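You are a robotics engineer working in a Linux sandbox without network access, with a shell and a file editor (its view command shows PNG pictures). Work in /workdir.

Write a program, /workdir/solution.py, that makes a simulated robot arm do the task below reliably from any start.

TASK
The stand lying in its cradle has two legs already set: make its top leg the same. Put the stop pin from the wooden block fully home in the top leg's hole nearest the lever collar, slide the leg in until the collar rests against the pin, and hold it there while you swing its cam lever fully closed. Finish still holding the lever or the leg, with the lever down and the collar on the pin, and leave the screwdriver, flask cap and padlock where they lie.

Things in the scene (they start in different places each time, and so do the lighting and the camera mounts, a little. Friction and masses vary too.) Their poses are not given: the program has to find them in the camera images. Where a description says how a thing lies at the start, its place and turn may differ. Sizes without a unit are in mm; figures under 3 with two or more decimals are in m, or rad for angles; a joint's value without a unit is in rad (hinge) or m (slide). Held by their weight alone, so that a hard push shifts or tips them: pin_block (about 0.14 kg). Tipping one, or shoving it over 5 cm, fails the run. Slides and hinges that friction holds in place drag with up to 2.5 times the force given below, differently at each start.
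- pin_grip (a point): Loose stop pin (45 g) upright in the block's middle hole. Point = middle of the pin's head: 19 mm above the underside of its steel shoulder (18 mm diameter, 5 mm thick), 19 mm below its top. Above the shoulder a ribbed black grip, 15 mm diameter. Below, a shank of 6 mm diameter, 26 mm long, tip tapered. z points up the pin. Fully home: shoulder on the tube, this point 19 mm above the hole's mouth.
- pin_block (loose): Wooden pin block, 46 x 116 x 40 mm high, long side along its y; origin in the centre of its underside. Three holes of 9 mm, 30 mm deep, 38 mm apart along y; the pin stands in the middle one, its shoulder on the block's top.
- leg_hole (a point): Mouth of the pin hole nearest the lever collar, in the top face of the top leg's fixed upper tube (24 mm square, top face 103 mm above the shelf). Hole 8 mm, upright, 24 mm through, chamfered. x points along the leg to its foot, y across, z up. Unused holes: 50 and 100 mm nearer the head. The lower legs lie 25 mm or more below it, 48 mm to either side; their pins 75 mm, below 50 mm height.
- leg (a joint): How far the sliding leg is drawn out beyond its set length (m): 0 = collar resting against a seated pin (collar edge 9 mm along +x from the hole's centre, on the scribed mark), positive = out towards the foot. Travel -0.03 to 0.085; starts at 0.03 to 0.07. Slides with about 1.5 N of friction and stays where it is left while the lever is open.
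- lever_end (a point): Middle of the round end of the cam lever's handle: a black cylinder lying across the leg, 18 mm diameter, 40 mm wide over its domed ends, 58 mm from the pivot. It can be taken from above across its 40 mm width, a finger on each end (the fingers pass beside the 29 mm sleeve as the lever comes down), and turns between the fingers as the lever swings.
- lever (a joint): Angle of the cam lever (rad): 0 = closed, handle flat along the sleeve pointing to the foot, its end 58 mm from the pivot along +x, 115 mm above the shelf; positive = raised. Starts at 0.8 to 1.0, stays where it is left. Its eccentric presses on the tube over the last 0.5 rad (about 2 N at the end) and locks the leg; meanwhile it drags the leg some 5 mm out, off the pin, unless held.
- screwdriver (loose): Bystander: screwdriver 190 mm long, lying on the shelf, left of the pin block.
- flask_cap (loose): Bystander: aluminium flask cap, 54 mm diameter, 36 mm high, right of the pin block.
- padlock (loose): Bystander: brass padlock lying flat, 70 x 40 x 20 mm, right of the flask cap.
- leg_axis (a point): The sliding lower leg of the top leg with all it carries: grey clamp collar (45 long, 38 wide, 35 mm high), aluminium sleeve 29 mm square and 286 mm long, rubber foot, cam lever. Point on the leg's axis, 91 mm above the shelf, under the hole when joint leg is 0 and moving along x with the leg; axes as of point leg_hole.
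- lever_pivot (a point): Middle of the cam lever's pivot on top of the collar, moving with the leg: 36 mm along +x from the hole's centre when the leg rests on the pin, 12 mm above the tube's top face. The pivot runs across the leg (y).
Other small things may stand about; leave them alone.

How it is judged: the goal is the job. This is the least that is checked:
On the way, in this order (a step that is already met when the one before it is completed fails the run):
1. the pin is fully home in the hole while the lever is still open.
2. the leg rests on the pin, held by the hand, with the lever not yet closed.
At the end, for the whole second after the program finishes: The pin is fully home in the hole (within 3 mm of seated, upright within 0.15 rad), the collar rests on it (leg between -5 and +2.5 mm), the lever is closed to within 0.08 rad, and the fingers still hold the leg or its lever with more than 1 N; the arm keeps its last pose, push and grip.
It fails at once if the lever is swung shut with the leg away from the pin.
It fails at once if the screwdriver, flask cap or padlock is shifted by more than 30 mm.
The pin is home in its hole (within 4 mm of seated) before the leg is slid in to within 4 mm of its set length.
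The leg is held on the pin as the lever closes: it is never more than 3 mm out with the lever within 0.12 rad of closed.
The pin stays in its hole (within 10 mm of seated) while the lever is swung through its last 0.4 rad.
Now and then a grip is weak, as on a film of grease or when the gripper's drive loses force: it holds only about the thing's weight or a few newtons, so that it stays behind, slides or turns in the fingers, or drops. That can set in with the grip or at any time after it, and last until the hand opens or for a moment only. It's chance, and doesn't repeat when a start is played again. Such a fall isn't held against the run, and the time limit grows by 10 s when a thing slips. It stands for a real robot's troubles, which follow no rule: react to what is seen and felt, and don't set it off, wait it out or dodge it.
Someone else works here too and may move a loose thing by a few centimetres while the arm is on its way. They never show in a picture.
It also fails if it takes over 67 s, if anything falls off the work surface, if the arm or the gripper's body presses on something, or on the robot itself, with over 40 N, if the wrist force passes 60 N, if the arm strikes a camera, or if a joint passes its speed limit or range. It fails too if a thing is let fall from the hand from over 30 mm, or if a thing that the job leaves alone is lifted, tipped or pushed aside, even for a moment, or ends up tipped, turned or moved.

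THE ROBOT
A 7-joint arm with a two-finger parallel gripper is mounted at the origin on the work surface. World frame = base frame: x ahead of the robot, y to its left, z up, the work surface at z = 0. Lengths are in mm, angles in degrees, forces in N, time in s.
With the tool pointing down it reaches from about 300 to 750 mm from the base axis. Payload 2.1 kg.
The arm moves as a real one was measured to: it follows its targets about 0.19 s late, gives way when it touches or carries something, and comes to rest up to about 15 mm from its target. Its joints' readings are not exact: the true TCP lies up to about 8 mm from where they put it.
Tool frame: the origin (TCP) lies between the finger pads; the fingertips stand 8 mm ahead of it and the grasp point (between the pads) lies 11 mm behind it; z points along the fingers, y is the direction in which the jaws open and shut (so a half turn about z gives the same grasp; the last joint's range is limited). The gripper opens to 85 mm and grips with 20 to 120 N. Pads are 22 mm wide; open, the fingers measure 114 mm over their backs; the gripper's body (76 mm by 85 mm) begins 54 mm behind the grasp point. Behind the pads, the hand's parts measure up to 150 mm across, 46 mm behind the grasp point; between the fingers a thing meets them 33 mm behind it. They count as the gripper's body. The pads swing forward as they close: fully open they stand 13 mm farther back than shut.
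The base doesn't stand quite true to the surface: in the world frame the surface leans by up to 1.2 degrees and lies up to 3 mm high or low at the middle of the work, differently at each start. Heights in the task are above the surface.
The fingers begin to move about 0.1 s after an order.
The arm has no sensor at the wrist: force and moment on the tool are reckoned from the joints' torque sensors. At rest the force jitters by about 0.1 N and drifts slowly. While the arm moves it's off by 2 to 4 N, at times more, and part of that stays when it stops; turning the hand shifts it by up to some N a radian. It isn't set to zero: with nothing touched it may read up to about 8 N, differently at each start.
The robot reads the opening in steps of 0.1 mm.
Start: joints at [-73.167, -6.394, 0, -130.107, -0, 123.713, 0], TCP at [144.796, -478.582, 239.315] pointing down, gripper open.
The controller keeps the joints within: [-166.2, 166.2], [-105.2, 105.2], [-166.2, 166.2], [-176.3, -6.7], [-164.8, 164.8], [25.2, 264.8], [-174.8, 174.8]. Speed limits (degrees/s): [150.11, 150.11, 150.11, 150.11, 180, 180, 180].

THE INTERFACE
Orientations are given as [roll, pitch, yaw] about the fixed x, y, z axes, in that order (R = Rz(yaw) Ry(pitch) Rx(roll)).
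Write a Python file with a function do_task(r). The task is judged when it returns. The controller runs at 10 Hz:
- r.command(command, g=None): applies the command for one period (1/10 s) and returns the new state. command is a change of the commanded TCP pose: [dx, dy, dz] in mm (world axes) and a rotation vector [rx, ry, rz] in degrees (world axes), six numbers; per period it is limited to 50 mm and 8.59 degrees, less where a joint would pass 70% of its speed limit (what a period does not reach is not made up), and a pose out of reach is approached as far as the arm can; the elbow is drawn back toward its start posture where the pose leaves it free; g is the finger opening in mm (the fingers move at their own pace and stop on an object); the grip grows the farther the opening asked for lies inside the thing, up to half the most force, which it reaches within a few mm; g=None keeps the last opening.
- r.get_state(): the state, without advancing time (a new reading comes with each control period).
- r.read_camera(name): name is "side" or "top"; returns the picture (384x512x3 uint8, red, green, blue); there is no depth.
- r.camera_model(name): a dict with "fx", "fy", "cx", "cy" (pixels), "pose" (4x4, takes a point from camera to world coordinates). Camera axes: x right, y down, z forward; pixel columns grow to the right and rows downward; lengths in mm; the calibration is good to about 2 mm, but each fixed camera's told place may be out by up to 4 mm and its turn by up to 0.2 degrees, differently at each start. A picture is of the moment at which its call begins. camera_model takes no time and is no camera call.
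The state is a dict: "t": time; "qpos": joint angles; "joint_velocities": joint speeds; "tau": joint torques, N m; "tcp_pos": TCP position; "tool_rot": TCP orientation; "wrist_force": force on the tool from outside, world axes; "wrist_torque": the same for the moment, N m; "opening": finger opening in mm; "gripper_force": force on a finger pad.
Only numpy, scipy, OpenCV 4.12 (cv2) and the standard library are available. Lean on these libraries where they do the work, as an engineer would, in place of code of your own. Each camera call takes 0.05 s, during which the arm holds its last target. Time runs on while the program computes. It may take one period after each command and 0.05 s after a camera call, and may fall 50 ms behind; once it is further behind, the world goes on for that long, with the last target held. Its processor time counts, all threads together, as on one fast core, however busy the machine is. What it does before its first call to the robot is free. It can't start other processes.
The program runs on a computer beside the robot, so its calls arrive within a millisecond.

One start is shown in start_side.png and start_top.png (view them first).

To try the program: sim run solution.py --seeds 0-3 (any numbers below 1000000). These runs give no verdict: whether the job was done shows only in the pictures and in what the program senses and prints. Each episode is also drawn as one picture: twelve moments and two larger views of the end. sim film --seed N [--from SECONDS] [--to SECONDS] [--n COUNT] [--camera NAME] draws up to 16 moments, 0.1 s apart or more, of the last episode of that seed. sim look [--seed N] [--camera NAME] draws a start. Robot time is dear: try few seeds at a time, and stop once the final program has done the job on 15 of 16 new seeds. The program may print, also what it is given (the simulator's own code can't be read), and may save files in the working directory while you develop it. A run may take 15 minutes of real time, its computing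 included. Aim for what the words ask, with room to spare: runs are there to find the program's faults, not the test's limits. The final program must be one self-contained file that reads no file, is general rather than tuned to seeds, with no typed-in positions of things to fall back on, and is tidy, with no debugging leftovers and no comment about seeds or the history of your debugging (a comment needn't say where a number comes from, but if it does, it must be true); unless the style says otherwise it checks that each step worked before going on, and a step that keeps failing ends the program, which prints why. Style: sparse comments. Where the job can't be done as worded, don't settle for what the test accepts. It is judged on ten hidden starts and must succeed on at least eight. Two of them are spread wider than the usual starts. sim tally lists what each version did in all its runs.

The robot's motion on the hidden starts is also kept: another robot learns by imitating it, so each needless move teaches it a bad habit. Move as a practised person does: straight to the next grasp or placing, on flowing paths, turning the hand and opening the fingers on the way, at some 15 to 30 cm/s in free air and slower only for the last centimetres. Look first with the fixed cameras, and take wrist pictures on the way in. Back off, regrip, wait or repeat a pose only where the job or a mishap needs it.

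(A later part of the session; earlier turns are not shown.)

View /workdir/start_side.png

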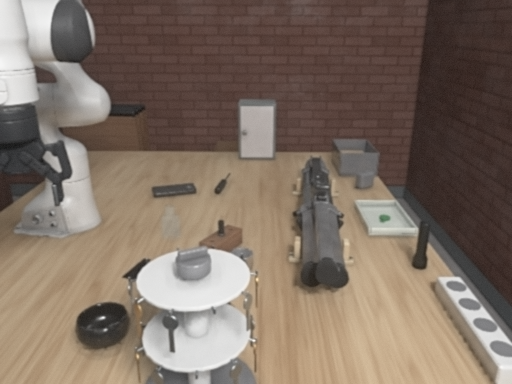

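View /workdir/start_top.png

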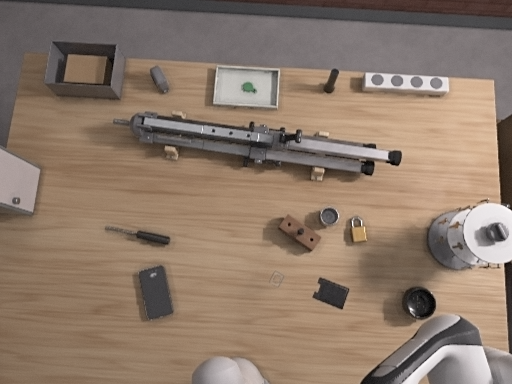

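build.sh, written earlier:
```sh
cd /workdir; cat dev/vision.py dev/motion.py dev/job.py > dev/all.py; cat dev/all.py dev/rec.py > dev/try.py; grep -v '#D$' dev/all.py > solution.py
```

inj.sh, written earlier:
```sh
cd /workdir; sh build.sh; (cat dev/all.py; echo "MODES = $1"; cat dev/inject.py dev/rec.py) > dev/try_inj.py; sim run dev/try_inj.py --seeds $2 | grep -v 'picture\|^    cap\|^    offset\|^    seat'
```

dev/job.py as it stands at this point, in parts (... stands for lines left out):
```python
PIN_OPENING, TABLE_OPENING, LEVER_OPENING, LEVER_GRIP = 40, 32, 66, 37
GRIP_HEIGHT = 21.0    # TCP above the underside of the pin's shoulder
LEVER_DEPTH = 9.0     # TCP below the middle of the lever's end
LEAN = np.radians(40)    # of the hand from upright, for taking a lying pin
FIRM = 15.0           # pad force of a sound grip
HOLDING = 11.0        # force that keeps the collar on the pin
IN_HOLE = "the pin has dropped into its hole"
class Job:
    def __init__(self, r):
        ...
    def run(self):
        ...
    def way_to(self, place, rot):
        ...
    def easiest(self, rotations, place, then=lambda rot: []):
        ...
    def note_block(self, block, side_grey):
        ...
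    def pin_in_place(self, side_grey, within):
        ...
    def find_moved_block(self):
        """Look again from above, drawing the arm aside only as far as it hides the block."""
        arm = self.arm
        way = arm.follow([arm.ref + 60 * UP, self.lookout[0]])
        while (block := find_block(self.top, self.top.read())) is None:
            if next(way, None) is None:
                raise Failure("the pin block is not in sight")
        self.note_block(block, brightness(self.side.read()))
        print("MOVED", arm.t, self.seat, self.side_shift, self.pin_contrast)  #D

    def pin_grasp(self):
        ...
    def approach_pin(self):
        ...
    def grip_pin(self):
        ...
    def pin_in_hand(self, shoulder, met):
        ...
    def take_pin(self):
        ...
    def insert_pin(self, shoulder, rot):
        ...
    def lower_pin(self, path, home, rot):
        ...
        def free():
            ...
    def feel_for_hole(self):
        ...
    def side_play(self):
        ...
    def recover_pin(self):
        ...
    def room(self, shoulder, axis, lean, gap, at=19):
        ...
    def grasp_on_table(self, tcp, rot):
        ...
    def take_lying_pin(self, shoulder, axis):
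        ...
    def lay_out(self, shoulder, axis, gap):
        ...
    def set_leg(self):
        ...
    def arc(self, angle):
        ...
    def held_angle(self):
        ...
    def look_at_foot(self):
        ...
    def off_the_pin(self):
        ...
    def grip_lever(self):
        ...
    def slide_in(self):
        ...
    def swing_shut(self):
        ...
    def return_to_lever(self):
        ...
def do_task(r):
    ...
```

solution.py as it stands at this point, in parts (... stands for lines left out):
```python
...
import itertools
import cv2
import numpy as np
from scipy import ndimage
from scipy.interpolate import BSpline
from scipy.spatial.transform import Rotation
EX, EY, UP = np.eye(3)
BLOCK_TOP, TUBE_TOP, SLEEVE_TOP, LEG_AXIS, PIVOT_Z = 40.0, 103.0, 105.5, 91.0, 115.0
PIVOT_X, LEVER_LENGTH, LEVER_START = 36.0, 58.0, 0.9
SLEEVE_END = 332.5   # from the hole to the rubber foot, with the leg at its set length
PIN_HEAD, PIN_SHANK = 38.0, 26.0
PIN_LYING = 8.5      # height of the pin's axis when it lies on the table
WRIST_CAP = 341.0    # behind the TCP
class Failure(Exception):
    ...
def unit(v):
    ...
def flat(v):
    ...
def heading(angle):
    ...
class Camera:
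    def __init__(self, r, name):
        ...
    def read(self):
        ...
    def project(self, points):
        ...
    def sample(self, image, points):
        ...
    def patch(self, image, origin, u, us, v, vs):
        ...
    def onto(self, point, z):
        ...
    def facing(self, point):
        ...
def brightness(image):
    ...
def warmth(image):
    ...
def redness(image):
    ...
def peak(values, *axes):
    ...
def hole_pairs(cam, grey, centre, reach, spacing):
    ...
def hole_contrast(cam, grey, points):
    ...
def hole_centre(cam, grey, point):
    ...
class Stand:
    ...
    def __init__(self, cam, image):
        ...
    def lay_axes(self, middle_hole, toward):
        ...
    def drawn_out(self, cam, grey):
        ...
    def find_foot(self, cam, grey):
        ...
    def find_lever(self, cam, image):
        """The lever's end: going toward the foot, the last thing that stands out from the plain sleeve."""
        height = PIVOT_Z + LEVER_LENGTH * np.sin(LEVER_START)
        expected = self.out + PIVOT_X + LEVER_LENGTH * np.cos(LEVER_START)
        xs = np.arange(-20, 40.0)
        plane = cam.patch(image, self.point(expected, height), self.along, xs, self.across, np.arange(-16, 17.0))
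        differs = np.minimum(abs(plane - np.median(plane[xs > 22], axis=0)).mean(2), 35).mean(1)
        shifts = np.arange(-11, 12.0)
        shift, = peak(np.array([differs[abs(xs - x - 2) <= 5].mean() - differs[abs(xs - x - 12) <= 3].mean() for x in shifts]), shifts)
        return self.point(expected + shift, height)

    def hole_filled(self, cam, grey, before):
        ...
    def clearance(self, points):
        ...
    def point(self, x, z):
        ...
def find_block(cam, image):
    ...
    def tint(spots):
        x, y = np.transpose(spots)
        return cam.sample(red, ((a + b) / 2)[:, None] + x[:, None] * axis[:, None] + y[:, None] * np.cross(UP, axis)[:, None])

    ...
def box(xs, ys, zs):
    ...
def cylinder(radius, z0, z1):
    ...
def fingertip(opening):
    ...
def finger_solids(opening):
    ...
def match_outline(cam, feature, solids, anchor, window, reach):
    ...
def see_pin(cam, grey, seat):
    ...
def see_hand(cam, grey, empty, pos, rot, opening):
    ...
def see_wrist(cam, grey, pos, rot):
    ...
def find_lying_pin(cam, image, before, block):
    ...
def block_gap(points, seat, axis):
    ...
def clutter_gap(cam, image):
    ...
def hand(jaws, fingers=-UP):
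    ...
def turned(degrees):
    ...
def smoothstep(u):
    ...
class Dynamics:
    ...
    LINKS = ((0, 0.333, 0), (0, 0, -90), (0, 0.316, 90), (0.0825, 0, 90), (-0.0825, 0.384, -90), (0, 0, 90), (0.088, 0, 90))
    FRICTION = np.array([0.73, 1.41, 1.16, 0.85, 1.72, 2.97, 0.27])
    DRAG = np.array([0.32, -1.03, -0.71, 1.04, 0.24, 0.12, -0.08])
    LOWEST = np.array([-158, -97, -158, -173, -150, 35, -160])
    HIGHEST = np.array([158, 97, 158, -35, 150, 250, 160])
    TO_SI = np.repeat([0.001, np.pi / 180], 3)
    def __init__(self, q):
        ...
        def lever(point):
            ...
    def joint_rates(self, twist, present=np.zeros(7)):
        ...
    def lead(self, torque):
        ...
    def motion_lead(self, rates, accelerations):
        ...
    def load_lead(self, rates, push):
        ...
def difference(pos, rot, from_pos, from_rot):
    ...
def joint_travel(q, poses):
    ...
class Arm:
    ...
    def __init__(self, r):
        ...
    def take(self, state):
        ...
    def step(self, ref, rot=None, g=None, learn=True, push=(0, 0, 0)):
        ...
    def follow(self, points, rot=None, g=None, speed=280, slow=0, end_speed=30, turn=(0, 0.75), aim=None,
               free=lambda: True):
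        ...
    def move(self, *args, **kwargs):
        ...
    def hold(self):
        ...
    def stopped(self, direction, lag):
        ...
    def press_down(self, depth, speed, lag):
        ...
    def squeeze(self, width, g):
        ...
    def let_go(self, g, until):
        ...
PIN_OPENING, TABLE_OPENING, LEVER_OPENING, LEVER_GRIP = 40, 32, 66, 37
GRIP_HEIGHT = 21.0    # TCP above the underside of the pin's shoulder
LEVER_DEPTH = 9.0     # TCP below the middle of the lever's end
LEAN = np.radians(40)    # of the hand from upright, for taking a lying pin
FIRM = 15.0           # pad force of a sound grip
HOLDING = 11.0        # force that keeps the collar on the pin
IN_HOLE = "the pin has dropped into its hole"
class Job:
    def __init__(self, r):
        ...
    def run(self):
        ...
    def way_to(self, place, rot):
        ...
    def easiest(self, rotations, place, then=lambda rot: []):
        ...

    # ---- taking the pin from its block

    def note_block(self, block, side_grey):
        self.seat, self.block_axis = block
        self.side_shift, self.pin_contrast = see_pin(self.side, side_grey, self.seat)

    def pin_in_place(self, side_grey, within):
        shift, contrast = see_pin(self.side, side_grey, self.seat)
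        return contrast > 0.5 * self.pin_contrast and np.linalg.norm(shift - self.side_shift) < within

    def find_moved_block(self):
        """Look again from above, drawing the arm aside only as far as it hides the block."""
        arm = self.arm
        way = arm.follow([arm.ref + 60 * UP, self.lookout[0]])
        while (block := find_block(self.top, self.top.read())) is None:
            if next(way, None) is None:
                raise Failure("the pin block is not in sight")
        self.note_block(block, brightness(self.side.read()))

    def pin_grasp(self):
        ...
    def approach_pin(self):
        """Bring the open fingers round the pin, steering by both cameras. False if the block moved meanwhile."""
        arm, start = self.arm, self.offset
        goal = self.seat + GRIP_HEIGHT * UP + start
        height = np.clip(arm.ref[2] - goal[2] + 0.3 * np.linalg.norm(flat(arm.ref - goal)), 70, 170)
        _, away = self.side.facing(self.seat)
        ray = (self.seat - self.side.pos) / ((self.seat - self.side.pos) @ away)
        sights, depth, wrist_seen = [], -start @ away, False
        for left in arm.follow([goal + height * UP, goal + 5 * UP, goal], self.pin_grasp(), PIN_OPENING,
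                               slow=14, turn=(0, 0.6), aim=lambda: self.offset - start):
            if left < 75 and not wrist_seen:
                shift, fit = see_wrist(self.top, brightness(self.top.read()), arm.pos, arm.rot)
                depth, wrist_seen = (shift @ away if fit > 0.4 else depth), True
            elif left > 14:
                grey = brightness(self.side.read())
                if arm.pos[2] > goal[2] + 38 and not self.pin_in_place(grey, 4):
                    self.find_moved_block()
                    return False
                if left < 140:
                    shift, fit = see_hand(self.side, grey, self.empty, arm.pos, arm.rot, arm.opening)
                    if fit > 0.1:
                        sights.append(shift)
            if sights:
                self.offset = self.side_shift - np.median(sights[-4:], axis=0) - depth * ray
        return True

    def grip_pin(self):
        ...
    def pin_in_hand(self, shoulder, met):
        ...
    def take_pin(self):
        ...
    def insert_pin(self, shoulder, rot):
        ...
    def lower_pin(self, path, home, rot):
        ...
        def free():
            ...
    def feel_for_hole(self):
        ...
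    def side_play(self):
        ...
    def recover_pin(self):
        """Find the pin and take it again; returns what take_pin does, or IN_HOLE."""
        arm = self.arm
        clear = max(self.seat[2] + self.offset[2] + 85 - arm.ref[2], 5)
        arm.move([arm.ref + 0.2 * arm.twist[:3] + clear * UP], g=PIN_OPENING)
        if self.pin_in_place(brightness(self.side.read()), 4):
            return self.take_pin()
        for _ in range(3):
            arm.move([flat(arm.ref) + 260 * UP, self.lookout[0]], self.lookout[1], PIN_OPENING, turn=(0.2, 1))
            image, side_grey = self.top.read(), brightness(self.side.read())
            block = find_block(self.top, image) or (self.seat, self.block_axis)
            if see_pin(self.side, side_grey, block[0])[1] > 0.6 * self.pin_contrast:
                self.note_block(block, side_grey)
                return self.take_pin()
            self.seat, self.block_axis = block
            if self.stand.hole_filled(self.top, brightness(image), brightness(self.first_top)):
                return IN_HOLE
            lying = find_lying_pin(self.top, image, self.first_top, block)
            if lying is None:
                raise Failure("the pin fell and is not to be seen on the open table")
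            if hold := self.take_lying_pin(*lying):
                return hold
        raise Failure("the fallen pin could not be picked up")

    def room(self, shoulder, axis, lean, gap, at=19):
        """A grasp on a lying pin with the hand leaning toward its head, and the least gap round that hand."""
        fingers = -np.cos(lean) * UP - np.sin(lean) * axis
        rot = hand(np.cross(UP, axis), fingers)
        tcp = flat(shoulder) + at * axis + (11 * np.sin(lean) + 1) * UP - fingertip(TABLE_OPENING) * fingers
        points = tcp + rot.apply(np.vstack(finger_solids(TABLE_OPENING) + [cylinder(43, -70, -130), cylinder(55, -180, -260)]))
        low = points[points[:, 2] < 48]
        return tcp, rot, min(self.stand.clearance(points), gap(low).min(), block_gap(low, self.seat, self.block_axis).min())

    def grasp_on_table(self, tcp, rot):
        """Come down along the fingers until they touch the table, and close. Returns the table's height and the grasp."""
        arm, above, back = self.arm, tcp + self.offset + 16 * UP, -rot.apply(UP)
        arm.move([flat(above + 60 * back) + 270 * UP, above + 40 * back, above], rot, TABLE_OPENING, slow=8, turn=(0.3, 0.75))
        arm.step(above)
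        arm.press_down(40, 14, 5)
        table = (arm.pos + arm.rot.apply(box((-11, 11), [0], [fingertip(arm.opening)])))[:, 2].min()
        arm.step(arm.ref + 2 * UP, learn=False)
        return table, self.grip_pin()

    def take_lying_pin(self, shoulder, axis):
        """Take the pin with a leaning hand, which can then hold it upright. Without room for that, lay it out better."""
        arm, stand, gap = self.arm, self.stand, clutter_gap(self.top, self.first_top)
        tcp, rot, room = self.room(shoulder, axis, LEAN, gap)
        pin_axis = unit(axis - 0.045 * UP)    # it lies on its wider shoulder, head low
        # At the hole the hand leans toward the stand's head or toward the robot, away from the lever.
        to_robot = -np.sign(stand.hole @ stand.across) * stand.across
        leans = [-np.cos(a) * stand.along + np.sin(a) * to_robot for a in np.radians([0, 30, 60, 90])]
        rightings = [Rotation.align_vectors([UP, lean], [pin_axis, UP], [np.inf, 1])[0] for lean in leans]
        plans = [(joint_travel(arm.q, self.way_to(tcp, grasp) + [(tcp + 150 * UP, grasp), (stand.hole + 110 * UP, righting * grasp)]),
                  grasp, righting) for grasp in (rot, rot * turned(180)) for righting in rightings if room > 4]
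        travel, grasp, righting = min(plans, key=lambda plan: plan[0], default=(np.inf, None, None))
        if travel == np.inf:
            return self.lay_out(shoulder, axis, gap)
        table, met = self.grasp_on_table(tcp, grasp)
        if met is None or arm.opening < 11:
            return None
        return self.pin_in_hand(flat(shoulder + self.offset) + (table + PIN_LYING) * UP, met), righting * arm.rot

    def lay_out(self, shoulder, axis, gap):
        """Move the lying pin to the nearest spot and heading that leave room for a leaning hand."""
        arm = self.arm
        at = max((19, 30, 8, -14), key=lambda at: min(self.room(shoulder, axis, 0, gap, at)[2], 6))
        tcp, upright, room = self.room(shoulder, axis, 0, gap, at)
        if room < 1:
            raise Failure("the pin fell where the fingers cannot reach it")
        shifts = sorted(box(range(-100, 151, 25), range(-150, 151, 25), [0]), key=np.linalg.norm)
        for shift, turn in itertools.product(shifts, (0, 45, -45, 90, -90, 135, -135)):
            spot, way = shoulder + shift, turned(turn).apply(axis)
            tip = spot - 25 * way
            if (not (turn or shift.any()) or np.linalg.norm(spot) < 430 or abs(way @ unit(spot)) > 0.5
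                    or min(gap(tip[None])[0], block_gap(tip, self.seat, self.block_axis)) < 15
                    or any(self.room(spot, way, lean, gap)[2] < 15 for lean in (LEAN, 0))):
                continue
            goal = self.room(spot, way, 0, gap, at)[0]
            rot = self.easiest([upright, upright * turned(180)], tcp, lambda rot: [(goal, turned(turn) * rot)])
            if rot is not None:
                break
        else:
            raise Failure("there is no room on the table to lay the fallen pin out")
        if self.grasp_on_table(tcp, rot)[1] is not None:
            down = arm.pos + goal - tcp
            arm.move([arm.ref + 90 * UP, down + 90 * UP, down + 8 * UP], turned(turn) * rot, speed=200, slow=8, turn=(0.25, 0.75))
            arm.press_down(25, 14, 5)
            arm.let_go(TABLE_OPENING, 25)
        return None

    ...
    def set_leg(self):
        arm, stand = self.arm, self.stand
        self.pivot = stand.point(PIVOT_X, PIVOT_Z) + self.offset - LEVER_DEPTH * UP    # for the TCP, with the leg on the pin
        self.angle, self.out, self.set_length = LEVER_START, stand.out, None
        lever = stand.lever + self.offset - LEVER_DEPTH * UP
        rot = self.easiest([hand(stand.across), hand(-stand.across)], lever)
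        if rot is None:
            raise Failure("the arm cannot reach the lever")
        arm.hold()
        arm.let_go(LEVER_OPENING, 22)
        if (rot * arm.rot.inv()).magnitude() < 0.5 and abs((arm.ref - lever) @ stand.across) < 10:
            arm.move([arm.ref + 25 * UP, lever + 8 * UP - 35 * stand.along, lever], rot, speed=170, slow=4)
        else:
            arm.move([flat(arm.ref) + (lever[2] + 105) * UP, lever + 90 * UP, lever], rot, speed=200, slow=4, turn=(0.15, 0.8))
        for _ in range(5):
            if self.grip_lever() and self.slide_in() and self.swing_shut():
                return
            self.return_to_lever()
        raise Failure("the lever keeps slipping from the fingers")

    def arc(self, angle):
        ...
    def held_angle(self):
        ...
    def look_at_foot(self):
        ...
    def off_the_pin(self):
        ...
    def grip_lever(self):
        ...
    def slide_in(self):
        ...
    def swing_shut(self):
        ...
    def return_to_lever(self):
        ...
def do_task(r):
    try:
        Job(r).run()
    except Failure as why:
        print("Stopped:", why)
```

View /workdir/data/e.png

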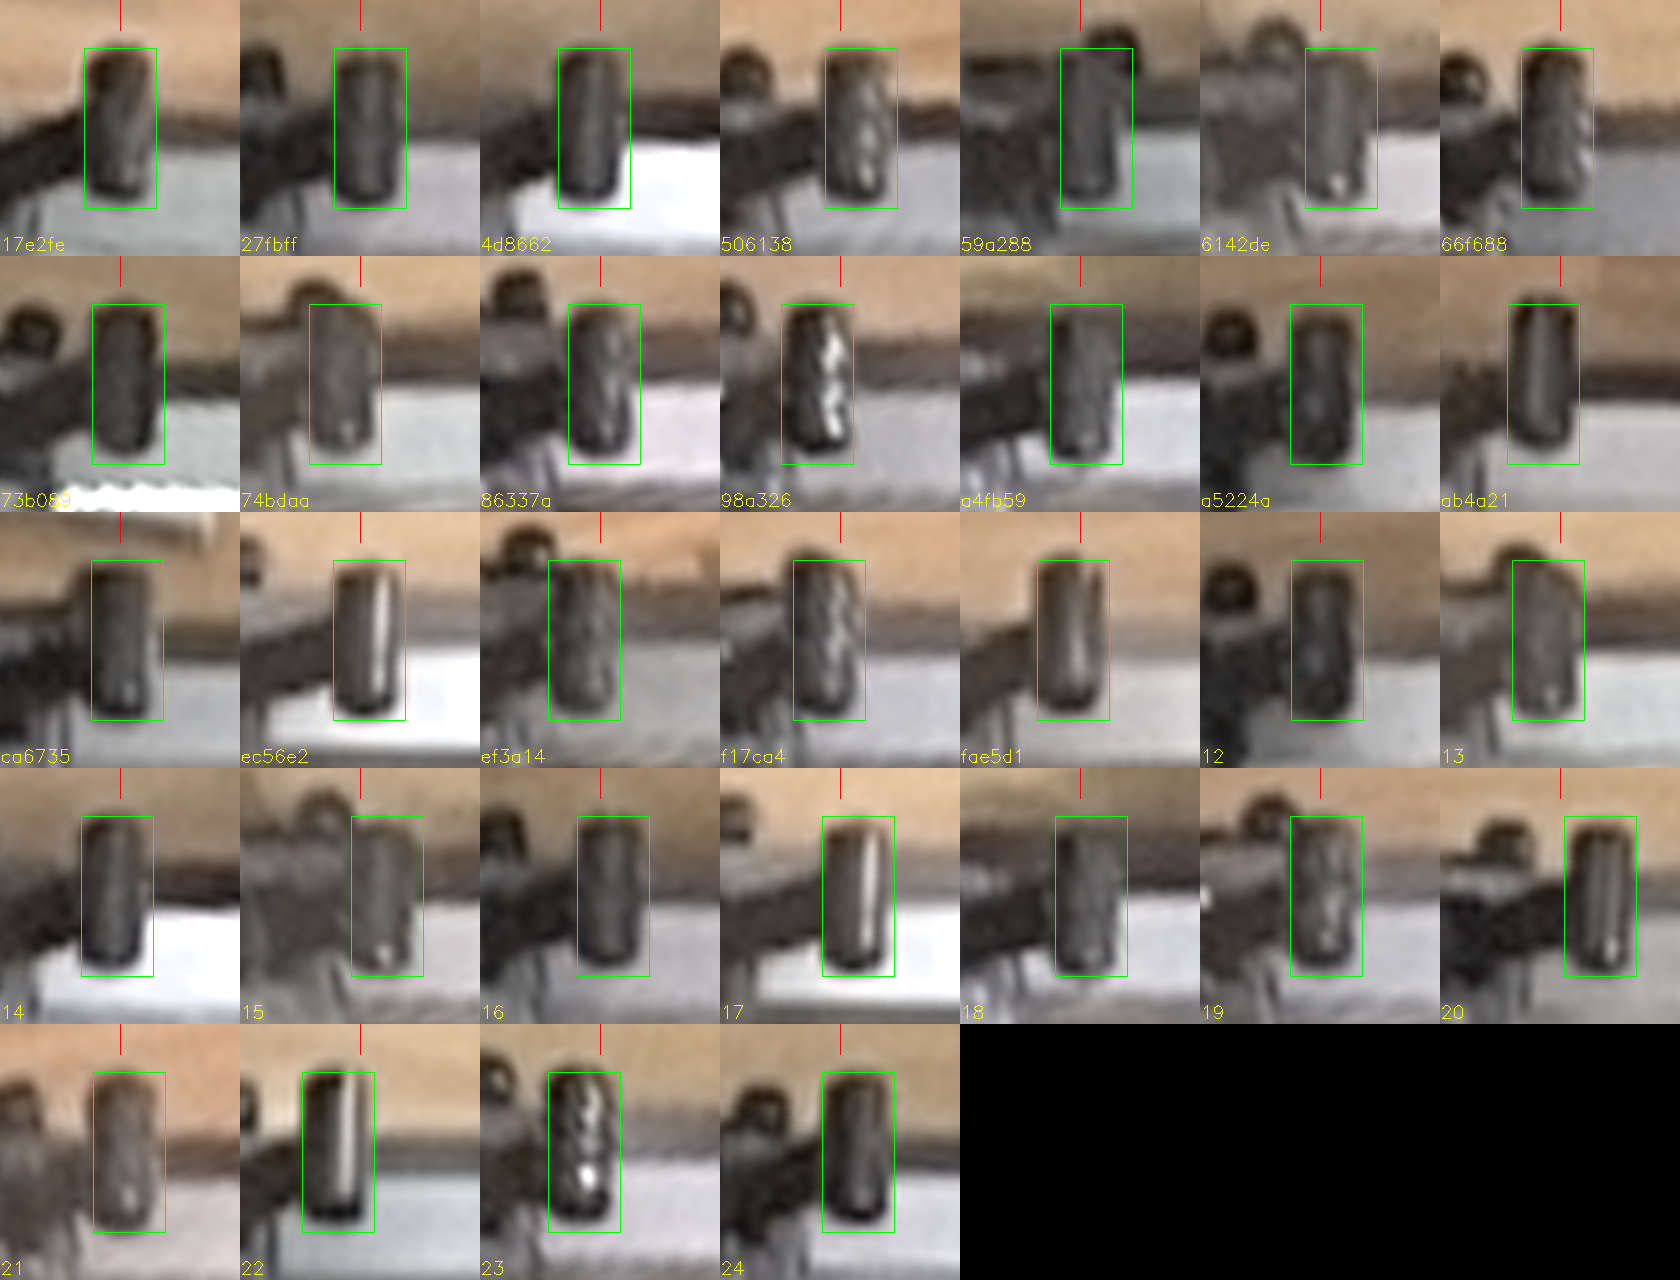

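```bash
cd /workdir/dev; python3 - <<'E'
s=open('job.py').read()
s=s.replace('''        self.side_shift, self.pin_contrast = see_pin(self.side, side_grey, self.seat)
''','''        shift, self.pin_contrast = see_pin(self.side, side_grey, self.seat)
        self.side_shift = shift if self.pin_contrast > PIN_VISIBLE else np.zeros(3)    # between the two cameras
''')
s=s.replace("        return contrast > 0.5 * self.pin_contrast and np.linalg.norm(shift - self.side_shift) < within","        return (self.pin_contrast <= PIN_VISIBLE\n                or contrast > 0.5 * self.pin_contrast and np.linalg.norm(shift - self.side_shift) < 4)")
s=s.replace("def pin_in_place(self, side_grey, within):","def pin_in_place(self, side_grey):\n        \"\"\"False once the side camera shows the pin gone from where it stood.\"\"\"").replace("pin_in_place(grey, 4)","pin_in_place(grey)").replace("self.side.read()), 4)","self.side.read()))")
s=s.replace("IN_HOLE = ","PIN_VISIBLE = 14.0    # least contrast of the standing pin in the side picture\nIN_HOLE = ")
s=s.replace("> 0.6 * self.pin_contrast:","> max(0.6 * self.pin_contrast, PIN_VISIBLE):")
a=s.index("        way = arm.follow([arm.ref + 60 * UP");b=s.index('        print("MOVED"')
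s=s[:a]+'''        block = None
        for _ in itertools.chain([0], arm.follow([arm.ref + 60 * UP, self.lookout[0]])):
            block = find_block(self.top, self.top.read())
            if block:
                self.note_block(block, brightness(self.side.read()))
                if self.pin_contrast > PIN_VISIBLE:
                    break
        if block is None:
            raise Failure("the pin block is not in sight")
'''+s[b:]
s=s.replace("        block = None\n        for _ in itertools.chain","        for _ in itertools.chain")
s=s.replace('''        Job(r).run()
    except Failure as why:
        print("Stopped:", why)''','''        job = Job(r)
        job.run()
    except Failure as why:
        print("Stopped:", why)
    else:
        print(f"Done: lever shut and held with {job.arm.grip:.0f} N, leg at {job.out:+.1f} mm by the top camera")''')
s=s.replace('''        points = tcp + rot.apply(np.vstack(finger_solids(TABLE_OPENING) + [cylinder(43, -70, -130), cylinder(55, -180, -260)]))
''','''        body = [cylinder(43, -70, -130), cylinder(55, -180, -260)]
        points = tcp + rot.apply(np.vstack(finger_solids(TABLE_OPENING) + body))
''')
s=s.replace('''        arm.move([flat(above + 60 * back) + 270 * UP, above + 40 * back, above], rot, TABLE_OPENING, slow=8, turn=(0.3, 0.75))''','''        path = [flat(above + 60 * back) + 270 * UP, above + 40 * back, above]
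        arm.move(path, rot, TABLE_OPENING, slow=8, turn=(0.3, 0.75))''')
a=s.index("        plans = [(");b=s.index("        travel, grasp, righting =")
s=s[:a]+'''        plans = []
        for grasp, righting in itertools.product([rot, rot * turned(180)] if room > 4 else [], rightings):
            poses = self.way_to(tcp, grasp) + [(tcp + 150 * UP, grasp), (stand.hole + 110 * UP, righting * grasp)]
            plans.append((joint_travel(arm.q, poses), grasp, righting))
'''+s[b:]
s=s.replace('''            arm.move([arm.ref + 90 * UP, down + 90 * UP, down + 8 * UP], turned(turn) * rot, speed=200, slow=8, turn=(0.25, 0.75))''','''            path = [arm.ref + 90 * UP, down + 90 * UP, down + 8 * UP]
            arm.move(path, turned(turn) * rot, speed=200, slow=8, turn=(0.25, 0.75))''')
s=s.replace('''        self.pivot = stand.point(PIVOT_X, PIVOT_Z) + self.offset - LEVER_DEPTH * UP    # for the TCP, with the leg on the pin
''','''        # The point the TCP swings about once the leg is on the pin.
        self.pivot = stand.point(PIVOT_X, PIVOT_Z) + self.offset - LEVER_DEPTH * UP
''')
open('job.py','w').write(s)
s=open('vision.py').read()
s=s.replace('''        shift, = peak(np.array([differs[abs(xs - x - 2) <= 5].mean() - differs[abs(xs - x - 12) <= 3].mean() for x in shifts]), shifts)
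''','''        fit = [differs[abs(xs - x - 2) <= 5].mean() - differs[abs(xs - x - 12) <= 3].mean() for x in shifts]
        shift, = peak(np.array(fit), shifts)
''')
s=s.replace('''        x, y = np.transpose(spots)
        return cam.sample(red, ((a + b) / 2)[:, None] + x[:, None] * axis[:, None] + y[:, None] * np.cross(UP, axis)[:, None])
''','''        offsets = np.array(spots) @ np.stack([axis, np.cross(UP, axis)], axis=1)
        return cam.sample(red, ((a + b) / 2)[:, None] + offsets)
''')
open('vision.py','w').write(s)
E
cd ..; sh build.sh; sed -n 305,660p solution.py; sh inj.sh "{'a5224a':('bias',3,5),'506138':('shove',15,-30,-0.3,19)}" 10,12;  sim run dev/try.py --seeds 19-24 | grep -v 'picture\|^    cap'
```

```text
    best = (0.0, None, None)
    for angle in np.radians(np.arange(0, 360, 4)):
        axis = heading(angle)
        u, v = (steps[:, None] * d[0] + steps * d[1] for d in (axis, np.cross(UP, axis)))
        grip, shank = (u > 5) & (u < PIN_HEAD) & (abs(v) < 7), (u < 5) & (u > -24) & (abs(v) < np.where(u > 0, 9, 3))
        fit = 0
        for seen, shape in ((darker, grip), (0.6 * greyer, grip | shank)):
            shape = shape.astype(np.float32)
            fit = fit + cv2.filter2D(seen, -1, shape - cv2.GaussianBlur(shape, (0, 0), 4)) / grip.sum()
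        if fit.max() > best[0]:
            x, y = peak(fit, xs, ys)
            best = fit.max(), origin + x * EX + y * EY, axis
    return best[1:] if best[0] > 0.09 else None


def block_gap(points, seat, axis):
    """Level distance of points from the block; negative over it."""
    return np.maximum(abs((points - seat) @ axis) - 58, abs((points - seat) @ np.cross(UP, axis)) - 23)


def clutter_gap(cam, image):
    """A function that gives the level distance from points to the nearest thing that is not bare table."""
    origin, steps = np.array([500, 0, 10]), np.arange(-450, 450, 2.0)
    plane = cv2.GaussianBlur(cam.patch(image, origin, EX, steps, EY, steps), (0, 0), 1)
    warm = warmth(plane)
    yellow = warm - 2 * redness(plane)
    bare = (warm > 0.55 * np.median(warm)) & (yellow < np.median(yellow) + 0.08)
    gap = 2 * ndimage.distance_transform_edt(bare)
    return lambda points: ndimage.map_coordinates(gap, ((points - origin)[:, :2].T - steps[0]) / 2, order=1)


# ---------------------------------------------------------------- motion

def hand(jaws, fingers=-UP):
    """Orientation with the jaws opening along one direction and the fingers pointing along another."""
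    return Rotation.from_matrix(np.column_stack([np.cross(jaws, fingers), jaws, fingers]))


def turned(degrees):
    return Rotation.from_rotvec(degrees * UP, degrees=True)


def smoothstep(u):
    u = np.clip(u, 0, 1)
    return u * u * (3 - 2 * u)


class Dynamics:
    """The arm as a mass on its controller's springs, with constants fitted to recorded moves."""

    LINKS = ((0, 0.333, 0), (0, 0, -90), (0, 0.316, 90), (0.0825, 0, 90), (-0.0825, 0.384, -90), (0, 0, 90), (0.088, 0, 90))
    FRICTION = np.array([0.73, 1.41, 1.16, 0.85, 1.72, 2.97, 0.27])
    DRAG = np.array([0.32, -1.03, -0.71, 1.04, 0.24, 0.12, -0.08])
    LOWEST = np.array([-158, -97, -158, -173, -150, 35, -160])
    HIGHEST = np.array([158, 97, 158, -35, 150, 250, 160])
    TO_SI = np.repeat([0.001, np.pi / 180], 3)

    def __init__(self, q):
        rot, pos, axes, origins = np.eye(3), np.zeros(3), [], []
        for (a, d, twist), angle in zip(self.LINKS, q):
            pos = pos + a * rot[:, 0]
            rot = rot @ Rotation.from_euler("XZ", [twist, angle], degrees=True).as_matrix()
            pos = pos + d * rot[:, 2]
            axes.append(rot[:, 2])
            origins.append(pos)

        def lever(point):
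            return np.cross(axes, point - np.array(origins)).T

        self.jac = jac = np.vstack([lever(pos + 0.2724 * axes[6]), np.transpose(axes)])
        self.mass = np.diag([1.05, 0.97, 0.72, 0.17, 0.11, 0.25, 0.05])
        for kg, point, joints in ((6, origins[3], 3), (3.3, origins[4], 4), (1.8, pos + 0.12 * axes[6], 7)):
            moved = lever(point) * (np.arange(7) < joints)
            self.mass += kg * moved.T @ moved
        self.stiffness = np.diag([144, 81, 221, 23, 97, 107, 11]) + jac.T * np.repeat([343, 10], 3) @ jac
        self.damping = np.diag([18.0, 14.1, 23.8, 5.7, 11.0, 11.1, 1.4]) + jac.T * np.repeat([28.8, 1.6], 3) @ jac

    def joint_rates(self, twist, present=np.zeros(7)):
        """Joint rates for a twist of the hand, with the elbow swinging on as at present."""
        return present + np.linalg.pinv(self.jac) @ (twist * self.TO_SI - self.jac @ present)

    def lead(self, torque):
        """How far the target must run ahead of the hand for the springs to give this torque."""
        return self.jac @ np.linalg.solve(self.stiffness, torque) / self.TO_SI

    def motion_lead(self, rates, accelerations):
        return self.lead(self.mass @ accelerations + self.damping @ rates)

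    def load_lead(self, rates, push):
        return self.lead(self.FRICTION * np.tanh(rates / 0.015) + self.DRAG + self.jac[:3].T @ push)


def difference(pos, rot, from_pos, from_rot):
    return np.r_[pos - from_pos, (rot * from_rot.inv()).as_rotvec(degrees=True)]


def joint_travel(q, poses):
    """Roughly the most that any joint turns on the way through the poses; infinite if one nears its limit."""
    start = q
    for (pos, rot), (to_pos, to_rot) in zip(poses, poses[1:]):
        for _ in range(8):
            q = q + np.degrees(Dynamics(q).joint_rates(difference(to_pos, to_rot, pos, rot) / 8))
            if (q < Dynamics.LOWEST).any() or (q > Dynamics.HIGHEST).any():
                return np.inf
    return abs(q - start).max()


class Arm:
    """Position control that allows for the arm's lag and friction and learns its sag as it goes."""

    def __init__(self, r):
        self.r = r
        self.take(r.get_state())
        self.idle_force = self.force
        self.ref, self.ref_rot = self.pos.copy(), self.rot
        self.sent, self.sent_rot = self.pos.copy(), self.rot
        self.sag, self.load, self.twist = np.zeros((3, 6))
        self.velocity, self.held_back = np.zeros((2, 3))
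        self.orders, self.period, self.fastest_joint = [], 0.1, 0.0

    def take(self, state):
        self.t, self.q, self.rates = state["t"], np.array(state["qpos"]), np.radians(state["joint_velocities"])
        self.pos = np.array(state["tcp_pos"], float)
        self.rot = Rotation.from_euler("xyz", state["tool_rot"], degrees=True)
        self.force = np.array(state["wrist_force"], float)
        self.opening, self.grip = state["opening"], state["gripper_force"]

    def step(self, ref, rot=None, g=None, learn=True, push=(0, 0, 0)):
        """One period toward a pose; learn says whether, or along which world axes, the hand is free of contact."""
        rot = self.ref_rot if rot is None else rot
        model = Dynamics(self.q)
        advance = difference(ref, rot, self.ref, self.ref_rot)
        twist = advance / self.period
        rates = model.joint_rates(twist, self.rates)
        load, self.fastest_joint = model.load_lead(rates, push), max(abs(rates).max(), 1.1 * abs(self.rates).max())
        lead = self.sag + load + model.motion_lead(rates, model.joint_rates(twist - self.twist) / self.period) - 0.4 * advance
        self.ref, self.ref_rot, self.twist = np.array(ref, float), rot, twist
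        change = difference(self.ref + lead[:3], Rotation.from_rotvec(lead[3:], degrees=True) * rot, self.sent, self.sent_rot)
        change /= max(1, np.linalg.norm(change[:3]) / 48, np.linalg.norm(change[3:]) / 8.3)
        self.sent = self.sent + change[:3]
        self.sent_rot = Rotation.from_rotvec(change[3:], degrees=True) * self.sent_rot

        t, q, rates, pos, rot, last_force = self.t, self.q, self.rates, self.pos, self.rot, self.force
        self.take(self.r.command(change, g))
        dt = self.t - t
        self.period = min(dt, 0.2)
        moved = difference(self.pos, self.rot, pos, rot)
        self.velocity = moved[:3] / dt
        self.orders = self.orders[-4:] + [(self.t - 0.1, change - load + self.load)]
        self.load = load
        times = t + dt * np.arange(0.1, 1, 0.2)
        pending = sum(c * np.exp(-np.clip(times - sent - 0.074, 0, None) / 0.047).mean() for sent, c in self.orders)
        lag = difference(self.sent, self.sent_rot, self.pos, self.rot) + moved / 2 - pending
        unexplained = lag - self.sag - load - model.motion_lead(np.radians(self.q - q) / dt, (self.rates - rates) / dt)
        self.held_back = unexplained[:3]
        self.sag = self.sag + 0.45 * np.r_[learn * np.ones(3), 1, 1, 1] * unexplained
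        if np.linalg.norm(self.sag[:3]) > 100:
            raise Failure("the arm cannot follow its path")
        if np.linalg.norm([last_force, self.force] - self.idle_force, axis=1).min() > 35:
            raise Failure("the hand is pressing on something")

    def follow(self, points, rot=None, g=None, speed=280, slow=0, end_speed=30, turn=(0, 0.75), aim=None,
               free=lambda: True):
        """Run along a smooth curve shaped by the points, yielding the distance left after each period.

        The last `slow` mm are taken at end_speed, the hand turns over the share `turn` of the way,
        aim() may shift the goal meanwhile, and free() says whether the hand is clear of contact.
        """
        v = np.linalg.norm(self.twist[:3])
        points = np.vstack([self.ref] + [self.ref + 0.15 * self.twist[:3]] * int(v > 60) + list(points))
        order = min(2, len(points) - 1)
        knots = np.r_[[0] * order, np.linspace(0, 1, len(points) - order + 1), [1] * order]
        curve = BSpline(knots, points, order)(np.linspace(0, 1, 200))
        run = np.r_[0, np.cumsum(np.linalg.norm(np.diff(curve, axis=0), axis=1))]
        length, start_rot = run[-1] + 1e-6, self.ref_rot
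        swing = np.zeros(3) if rot is None else (rot * start_rot.inv()).as_rotvec()
        speed = min(speed, 0.9 * length * (turn[1] - turn[0]) / (np.linalg.norm(swing) + 1e-6))
        done, shift = 0.0, np.zeros(3)
        while done < length:
            for_joints = v * 1.3 / self.fastest_joint if done and self.fastest_joint > 0.5 else speed
            v = min(v + 550 * self.period, speed, for_joints, end_speed + max(length - done - slow, 0) / 0.42)
            done = min(done + v * self.period, length)
            if aim:
                shift += np.clip(0.7 * (aim() - shift), -8, 8)
            ref = np.array([np.interp(done, run, c) for c in curve.T]) + shift
            share = smoothstep((done / length - turn[0]) / (turn[1] - turn[0]))
            self.step(ref, Rotation.from_rotvec(share * swing) * start_rot, g, learn=free())
            yield length - done

    def move(self, *args, **kwargs):
        for _ in self.follow(*args, **kwargs):
            pass

    def hold(self):
        """Take the hand's present place as the point to go on from."""
        self.ref, self.twist = self.pos.copy(), np.zeros(6)

    def stopped(self, direction, lag):
        return self.held_back @ direction > lag and self.velocity @ direction < 8

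    def press_down(self, depth, speed, lag):
        """Go down until something stops the hand."""
        self.hold()
        for _ in self.follow([self.pos - depth * UP], speed=speed, free=lambda: False):
            if self.stopped(-UP, lag):
                break
        self.hold()

    def squeeze(self, width, g):
        """Close on a thing of this width; returns where the hand was as the pads met it."""
        met = self.pos
        for n in range(15):
            before = self.opening
            self.step(self.ref, g=g, learn=before > width)
            if before > width:
                met = self.pos
            if n >= 1 and abs(self.opening - before) < 1.5:
                break
        return met

    def let_go(self, g, until):
        """Open the fingers to g, going on once they have passed `until`."""
        for _ in range(10):
            self.step(self.ref, g=g, learn=False)
            if self.opening > until:
                break


# ---------------------------------------------------------------- the job

PIN_OPENING, TABLE_OPENING, LEVER_OPENING, LEVER_GRIP = 40, 32, 66, 37
GRIP_HEIGHT = 21.0    # TCP above the underside of the pin's shoulder
LEVER_DEPTH = 9.0     # TCP below the middle of the lever's end
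LEAN = np.radians(40)    # of the hand from upright, for taking a lying pin
FIRM = 15.0           # pad force of a sound grip
HOLDING = 11.0        # force that keeps the collar on the pin
PIN_VISIBLE = 14.0    # least contrast of the standing pin in the side picture
IN_HOLE = "the pin has dropped into its hole"


class Job:
    def __init__(self, r):
        self.top, self.side = Camera(r, "top"), Camera(r, "side")
        self.first_top, self.empty = self.top.read(), brightness(self.side.read())
        self.stand = Stand(self.top, self.first_top)
        block = find_block(self.top, self.first_top)
        if block is None:
            raise Failure("the pin block is not in sight")
        self.note_block(block, self.empty)
        self.offset = np.zeros(3)    # from a place as the top camera gives it to the joints' reading there
        self.arm = Arm(r)
        self.lookout = self.arm.pos, self.arm.rot

    def run(self):
        hold = self.take_pin()
        for _ in range(4):
            if hold is IN_HOLE or (hold and self.insert_pin(*hold)):
                return self.set_leg()
            hold = self.recover_pin()
        raise Failure("the pin could not be brought to its hole")

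    def way_to(self, place, rot):
        """Rough poses on the way over to a place, turning the hand late."""
        arm, over = self.arm, flat(place) + 250 * UP
        return [(arm.pos, arm.rot), ((arm.pos + over) / 2, arm.rot), (over, rot), (place, rot)]

    def easiest(self, rotations, place, then=lambda rot: []):
        """Of several orientations for the hand at a place, the one the joints reach most easily, or None."""
        travel = [joint_travel(self.arm.q, self.way_to(place, rot) + then(rot)) for rot in rotations]
        return rotations[np.argmin(travel)] if min(travel) < np.inf else None

    # ---- taking the pin from its block

    def note_block(self, block, side_grey):
        self.seat, self.block_axis = block
        shift, self.pin_contrast = see_pin(self.side, side_grey, self.seat)
        self.side_shift = shift if self.pin_contrast > PIN_VISIBLE else np.zeros(3)    # between the two cameras

    def pin_in_place(self, side_grey):
        """False once the side camera shows the pin gone from where it stood."""
        shift, contrast = see_pin(self.side, side_grey, self.seat)
        return (self.pin_contrast <= PIN_VISIBLE
                or contrast > 0.5 * self.pin_contrast and np.linalg.norm(shift - self.side_shift) < 4)

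    def find_moved_block(self):
        """Look again from above, drawing the arm aside only as far as it hides the block."""
        arm = self.arm
        for _ in itertools.chain([0], arm.follow([arm.ref + 60 * UP, self.lookout[0]])):
            block = find_block(self.top, self.top.read())
            if block:
                self.note_block(block, brightness(self.side.read()))
                if self.pin_contrast > PIN_VISIBLE:
                    break
        if block is None:
            raise Failure("the pin block is not in sight")

    def pin_grasp(self):
        """Jaws square to the side camera's view, or as near to that as the stand leaves room for."""
        right, _ = self.side.facing(self.seat)
        fingers, goal = np.vstack(finger_solids(PIN_OPENING)), self.seat + GRIP_HEIGHT * UP
        options = [turned(a) * hand(-right) for a in sorted(range(-75, 76, 5), key=abs)]
        return max(options, key=lambda rot: min(self.stand.clearance(goal + rot.apply(fingers)), 7))

    def approach_pin(self):
        """Bring the open fingers round the pin, steering by both cameras. False if the block moved meanwhile."""
        arm, start = self.arm, self.offset
        goal = self.seat + GRIP_HEIGHT * UP + start
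        height = np.clip(arm.ref[2] - goal[2] + 0.3 * np.linalg.norm(flat(arm.ref - goal)), 70, 170)
        _, away = self.side.facing(self.seat)
        ray = (self.seat - self.side.pos) / ((self.seat - self.side.pos) @ away)
        sights, depth, wrist_seen = [], -start @ away, False
        for left in arm.follow([goal + height * UP, goal + 5 * UP, goal], self.pin_grasp(), PIN_OPENING,
                               slow=14, turn=(0, 0.6), aim=lambda: self.offset - start):
            if left < 75 and not wrist_seen:
                shift, fit = see_wrist(self.top, brightness(self.top.read()), arm.pos, arm.rot)
                depth, wrist_seen = (shift @ away if fit > 0.4 else depth), True
            elif left > 14:
                grey = brightness(self.side.read())
                if arm.pos[2] > goal[2] + 38 and not self.pin_in_place(grey):
                    self.find_moved_block()
                    return False
                if left < 140:
                    shift, fit = see_hand(self.side, grey, self.empty, arm.pos, arm.rot, arm.opening)
                    if fit > 0.1:
                        sights.append(shift)
            if sights:
                self.offset = self.side_shift - np.median(sights[-4:], axis=0) - depth * ray
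        return True

    def grip_pin(self):
        """Where the hand was as the pads met the pin, or None if they hold nothing."""
        arm = self.arm
        for attempt in range(3):
            met = arm.squeeze(16, 0)
            if not 3 < arm.opening < 20:
                return None
            if arm.grip > FIRM or attempt == 2:
                return met
            arm.let_go(26, 22)

    def pin_in_hand(self, shoulder, met):
        """The shoulder's place in the tool frame: centred by the jaws, otherwise where the pin stood."""
        return self.arm.rot.inv().apply(shoulder - met) * [1, 0, 1]

    def take_pin(self):
        """Returns the shoulder's place in the hand and the hand's orientation for putting the pin in, or None."""
        if not any(self.approach_pin() for _ in range(4)):
            raise Failure("the pin block does not stay still")
        met = self.grip_pin()
        return None if met is None else (self.pin_in_hand(self.seat + self.offset, met), self.arm.ref_rot)

    # ---- putting it in the hole

    def insert_pin(self, shoulder, rot):
        """Carry the pin over and put it home. False if it is lost on the way."""
        arm, stand = self.arm, self.stand
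seed 10: ran (24.75 s)
  peaks (forces smoothed over 0.04 s; joint_speed as a share of its limit): {'wrist_N': 16.85, 'joint_speed': 0.39}
  printed:
    MODE ('shove', 15, -30, -0.3, 19)
    pin check [  8.4   0.4 -11.6] 0.82528853
    MOVED 12.15 [471.7   8.8  40. ] [1.6 0.1 4.5] 32.677017
    gripped 13.104 58.540799617767334
    maxF in hole 2.2 at mouth [ 0.8 -0.8 28.6]
    INSERTED [ 1.8 -0.7 -1. ] delta [192.9   6.3  63. ]
    lever 37.744 35.79453371465206
    slid 54.0 of 49.4 rise 1.0
    DONE x 56.3 z 3.2 r 54.7 out -2.4 -> -2.4 grip 36.5
    Done: lever shut and held with 36 N, leg at -2.4 mm by the top camera
    END runs/506138_49.pkl 23.4
seed 12: ran (27.95 s)
  peaks (forces smoothed over 0.04 s; joint_speed as a share of its limit): {'wrist_N': 19.01, 'joint_speed': 0.39}
  printed:
    MODE ('bias', 3, 5)
    gripped 13.104 58.428629636764526
    maxF in hole 12.6 at mouth [ 0.9 -0.1 29.2]
    SEARCH
       s [ 2.3 -1.3] [ 0.3 -0.  -0. ] [-1.7  2.8 13.8]
       s [-1.2  3.6] [4.  2.5 0.5] [1.3 0.7 6.6]
       s [-4.1 -2.3] [-2.3  2.6  0.2] [2.3 4.9 5. ]
       s [ 2.1 -5. ] [ 0.2 -8.3  0.7] [-0.4  3.7  4.5]
       s [6.  0.6] [ 6.6 -0.   0.2] [-0.5  0.1  2.9]
       s [2.  6.3] [ 8.   5.8 -5.2] [5.6 1.6 0.7]
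    play [np.float64(12.49505837686537), np.float64(-4.441041789429825)] [16.6  3.7 -2.1]
    maxF in hole 12.1 at mouth [ 2.1 -0.2 29.6]
    SEARCH
       s [2.8 1.2] [ 0.5 -0.8  0.5] [0.3 4.5 0. ]
       s [-3.3  2.4] [-3.1  6.3  0.2] [2.4 2.8 1.8]
       s [-2.6 -4.2] [-7.1 -5.2 -0.5] [-3.   8.1  4.1]
       s [ 4.2 -3.8] [-5.4 -3.5 -0.7] [-8.   3.8  1.5]
       s [5.5 3. ] [-2.4 -0.4  0.5] [-0.5  1.7 -1.8]
       s [-0.3  6.8] [ 4.6 12.   0.3] [1.6 3.1 5.7]
       s [-6.5  3.4] [-2.1  4.9  0.3] [2.2 3.  3.6]
       s [-7.  -3.6] [-5.5 -1.5  0.2] [2.6 4.6 2.9]
       s [-1.6 -8.1] [-3.4 -8.1  0.6] [-0.3  3.2  1.3]
       s [ 5.3 -6.8] [ 4.9 -9.2 -0. ] [ 0.2  1.4 -1. ]
    play [np.float64(7.186015710786963), np.float64(1.203021992177341)] [ 8.8 -4.5  4.2]
    maxF in hole 3.5 at mouth [-0.4 -0.4 28.3]
    play [np.float64(1.0136603984671662), np.float64(2.907928090751479)] [ 0.5 -0.1  4.2]
    lever 37.744 37.15838408097625
    slid 44.7 of 46.1 rise -0.7
    DONE x 56.9 z 3.9 r 55.2 out -2.5 -> -2.4 grip 37.8
    Done: lever shut and held with 38 N, leg at -2.4 mm by the top camera
    END runs/a5224a_50.pkl 26.6
2 run
seed 19: ran (13.85 s, 0.05 s of it while the program computed)
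  peaks (forces smoothed over 0.04 s; joint_speed as a share of its limit): {'wrist_N': 17.76, 'joint_speed': 0.37}
  printed:
    seat [449.9  23.9  40. ] hole [629.6  43.5 103. ] out 42.2 lever 71.9 [-2.8 -0.1 -1. ]
    offset [ 0.7 -4.  -3. ] [-4.2 -3.3 -3.  -4.  -3.4] [0.9 1.1 5.  3.8 3.7]
    gripped 13.216000000000001 58.394737243652344
    maxF in hole 3.0 at mouth [ 0.  -0.1 30.5]
    INSERTED [ 0.8 -0.5  3.9] delta [179.7  19.6  63. ]
    lever 37.744 38.100862205028534
    slid 45.6 of 42.2 rise 1.8
    DONE x 57.1 z -2.0 r 57.2 out -1.8 -> -1.2 grip 38.9
    Done: lever shut and held with 39 N, leg at -1.2 mm by the top camera
    END runs/5fbb4d_54.pkl 12.5
seed 20: ran (13.8 s, 0.05 s of it while the program computed)
  peaks (forces smoothed over 0.04 s; joint_speed as a share of its limit): {'wrist_N': 18.23, 'joint_speed': 0.35}
  printed:
    seat [503.1   0.7  40. ] hole [653.  107.2 103. ] out 49.1 lever 71.8 [-1.6  0.  -2.2]
    offset [ 1.6 -1.2  1. ] [-3.  -3.4 -3.5 -3.  -3.1] [-3.  -3.9 -3.  -2.4 -2.2]
    gripped 12.992 58.591598868370056
    maxF in hole 1.9 at mouth [ 0.6 -0.3 27.4]
    INSERTED [ 1.3 -0.3  2.1] delta [149.8 106.5  63. ]
    lever 37.744 35.32495765015483
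    slid 49.2 of 49.1 rise 0.5
    DONE x 55.0 z 3.1 r 54.3 out 0.4 -> 0.9 grip 36.2
    Done: lever shut and held with 36 N, leg at +0.9 mm by the top camera
    END runs/e23910_51.pkl 12.45
seed 21: ran (14.55 s)
  peaks (forces smoothed over 0.04 s; joint_speed as a share of its limit): {'wrist_N': 17.73, 'joint_speed': 0.44}
  printed:
    seat [525.4  -3.6  40. ] hole [702.5  12.9 103. ] out 57.6 lever 66.3 [-5.9  0.1 -2.3]
    offset [-2.7 -4.7 -0.5] [-2.4 -2.6 -3.3 -3.4 -3.2] [-0.8 -0.7  0.3  0.4  0.5]
    gripped 13.216000000000001 58.66587460041046
    maxF in hole 2.7 at mouth [-1.1 -0.1 29.8]
    INSERTED [ 1.2 -0.  -1.5] delta [177.1  16.5  63. ]
    lever 37.856 39.98881682753563
    slid 60.7 of 57.6 rise 0.9
    DONE x 57.5 z -4.0 r 58.8 out 0.1 -> 0.2 grip 40.7
    Done: lever shut and held with 41 N, leg at +0.2 mm by the top camera
    END runs/2962a9_53.pkl 13.2
seed 22: ran (14.35 s)
  peaks (forces smoothed over 0.04 s; joint_speed as a share of its limit): {'wrist_N': 19.69, 'joint_speed': 0.42}
  printed:
    seat [499.4 119.5  40. ] hole [650.6  22.6 103. ] out 48.8 lever 66.7 [ 2.2 -0.   0.2]
    offset [ 6.  -0.7 -4.7] [-4.1 -3.6 -3.7 -3.8 -3.9] [3.7 3.5 5.1 5.4 5.4]
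    gripped 13.328 58.3908873796463
    maxF in hole 0.2 at mouth [-0.   0.  30.1]
    INSERTED [1.1 0.3 1.1] delta [151.2 -96.9  63. ]
    lever 37.856 40.070379450917244
    slid 51.8 of 48.8 rise 0.0
    DONE x 55.3 z -4.9 r 57.3 out -1.5 -> -1.4 grip 40.9
    Done: lever shut and held with 41 N, leg at -1.4 mm by the top camera
    END runs/3e6c1d_52.pkl 13.0
seed 23: ran (14.4 s)
  peaks (forces smoothed over 0.04 s; joint_speed as a share of its limit): {'wrist_N': 18.18, 'joint_speed': 0.37}
  printed:
    seat [435.1  -0.3  40. ] hole [631.1  52.2 103. ] out 58.0 lever 67.0 [-5.4 -0.4  2.6]
    offset [-0.9  0.9  1.2] [-3.9 -4.7 -5.  -4.4 -4.3] [-2.4 -1.5  0.9  1.1  0.9]
    gripped 13.104 58.40572535991669
    maxF in hole 2.0 at mouth [ 0.  -0.2 29.7]
    INSERTED [1.8 0.3 2.5] delta [196.1  52.5  63. ]
    lever 37.744 38.60980477184057
    slid 62.7 of 58.0 rise 2.0
    DONE x 56.2 z -3.5 r 57.6 out -0.4 -> -0.1 grip 39.4
    Done: lever shut and held with 39 N, leg at -0.1 mm by the top camera
    END runs/df99a1_55.pkl 13.05
seed 24: ran (13.95 s)
  peaks (forces smoothed over 0.04 s; joint_speed as a share of its limit): {'wrist_N': 15.93, 'joint_speed': 0.31}
  printed:
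    seat [520.8 -79.2  40. ] hole [673.2 134.  103. ] out 53.4 lever 72.0 [ 0.8 -0.  -4.1]
    offset [ 4.5 -5.8  0.2] [-3.5 -4.1 -4.1 -3.9] [-2.9 -1.9 -1.7 -1.4]
    gripped 13.104 58.42900335788727
    maxF in hole 1.6 at mouth [ 0.1 -0.5 30.8]
    INSERTED [0.8 0.4 6.9] delta [152.4 213.2  63. ]
    lever 37.744 36.09877925366163
    slid 55.0 of 53.4 rise 1.4
    DONE x 56.2 z 0.2 r 55.4 out -0.4 -> -0.3 grip 36.9
    Done: lever shut and held with 37 N, leg at -0.3 mm by the top camera
    END runs/fdead3_56.pkl 12.6
6 run
```

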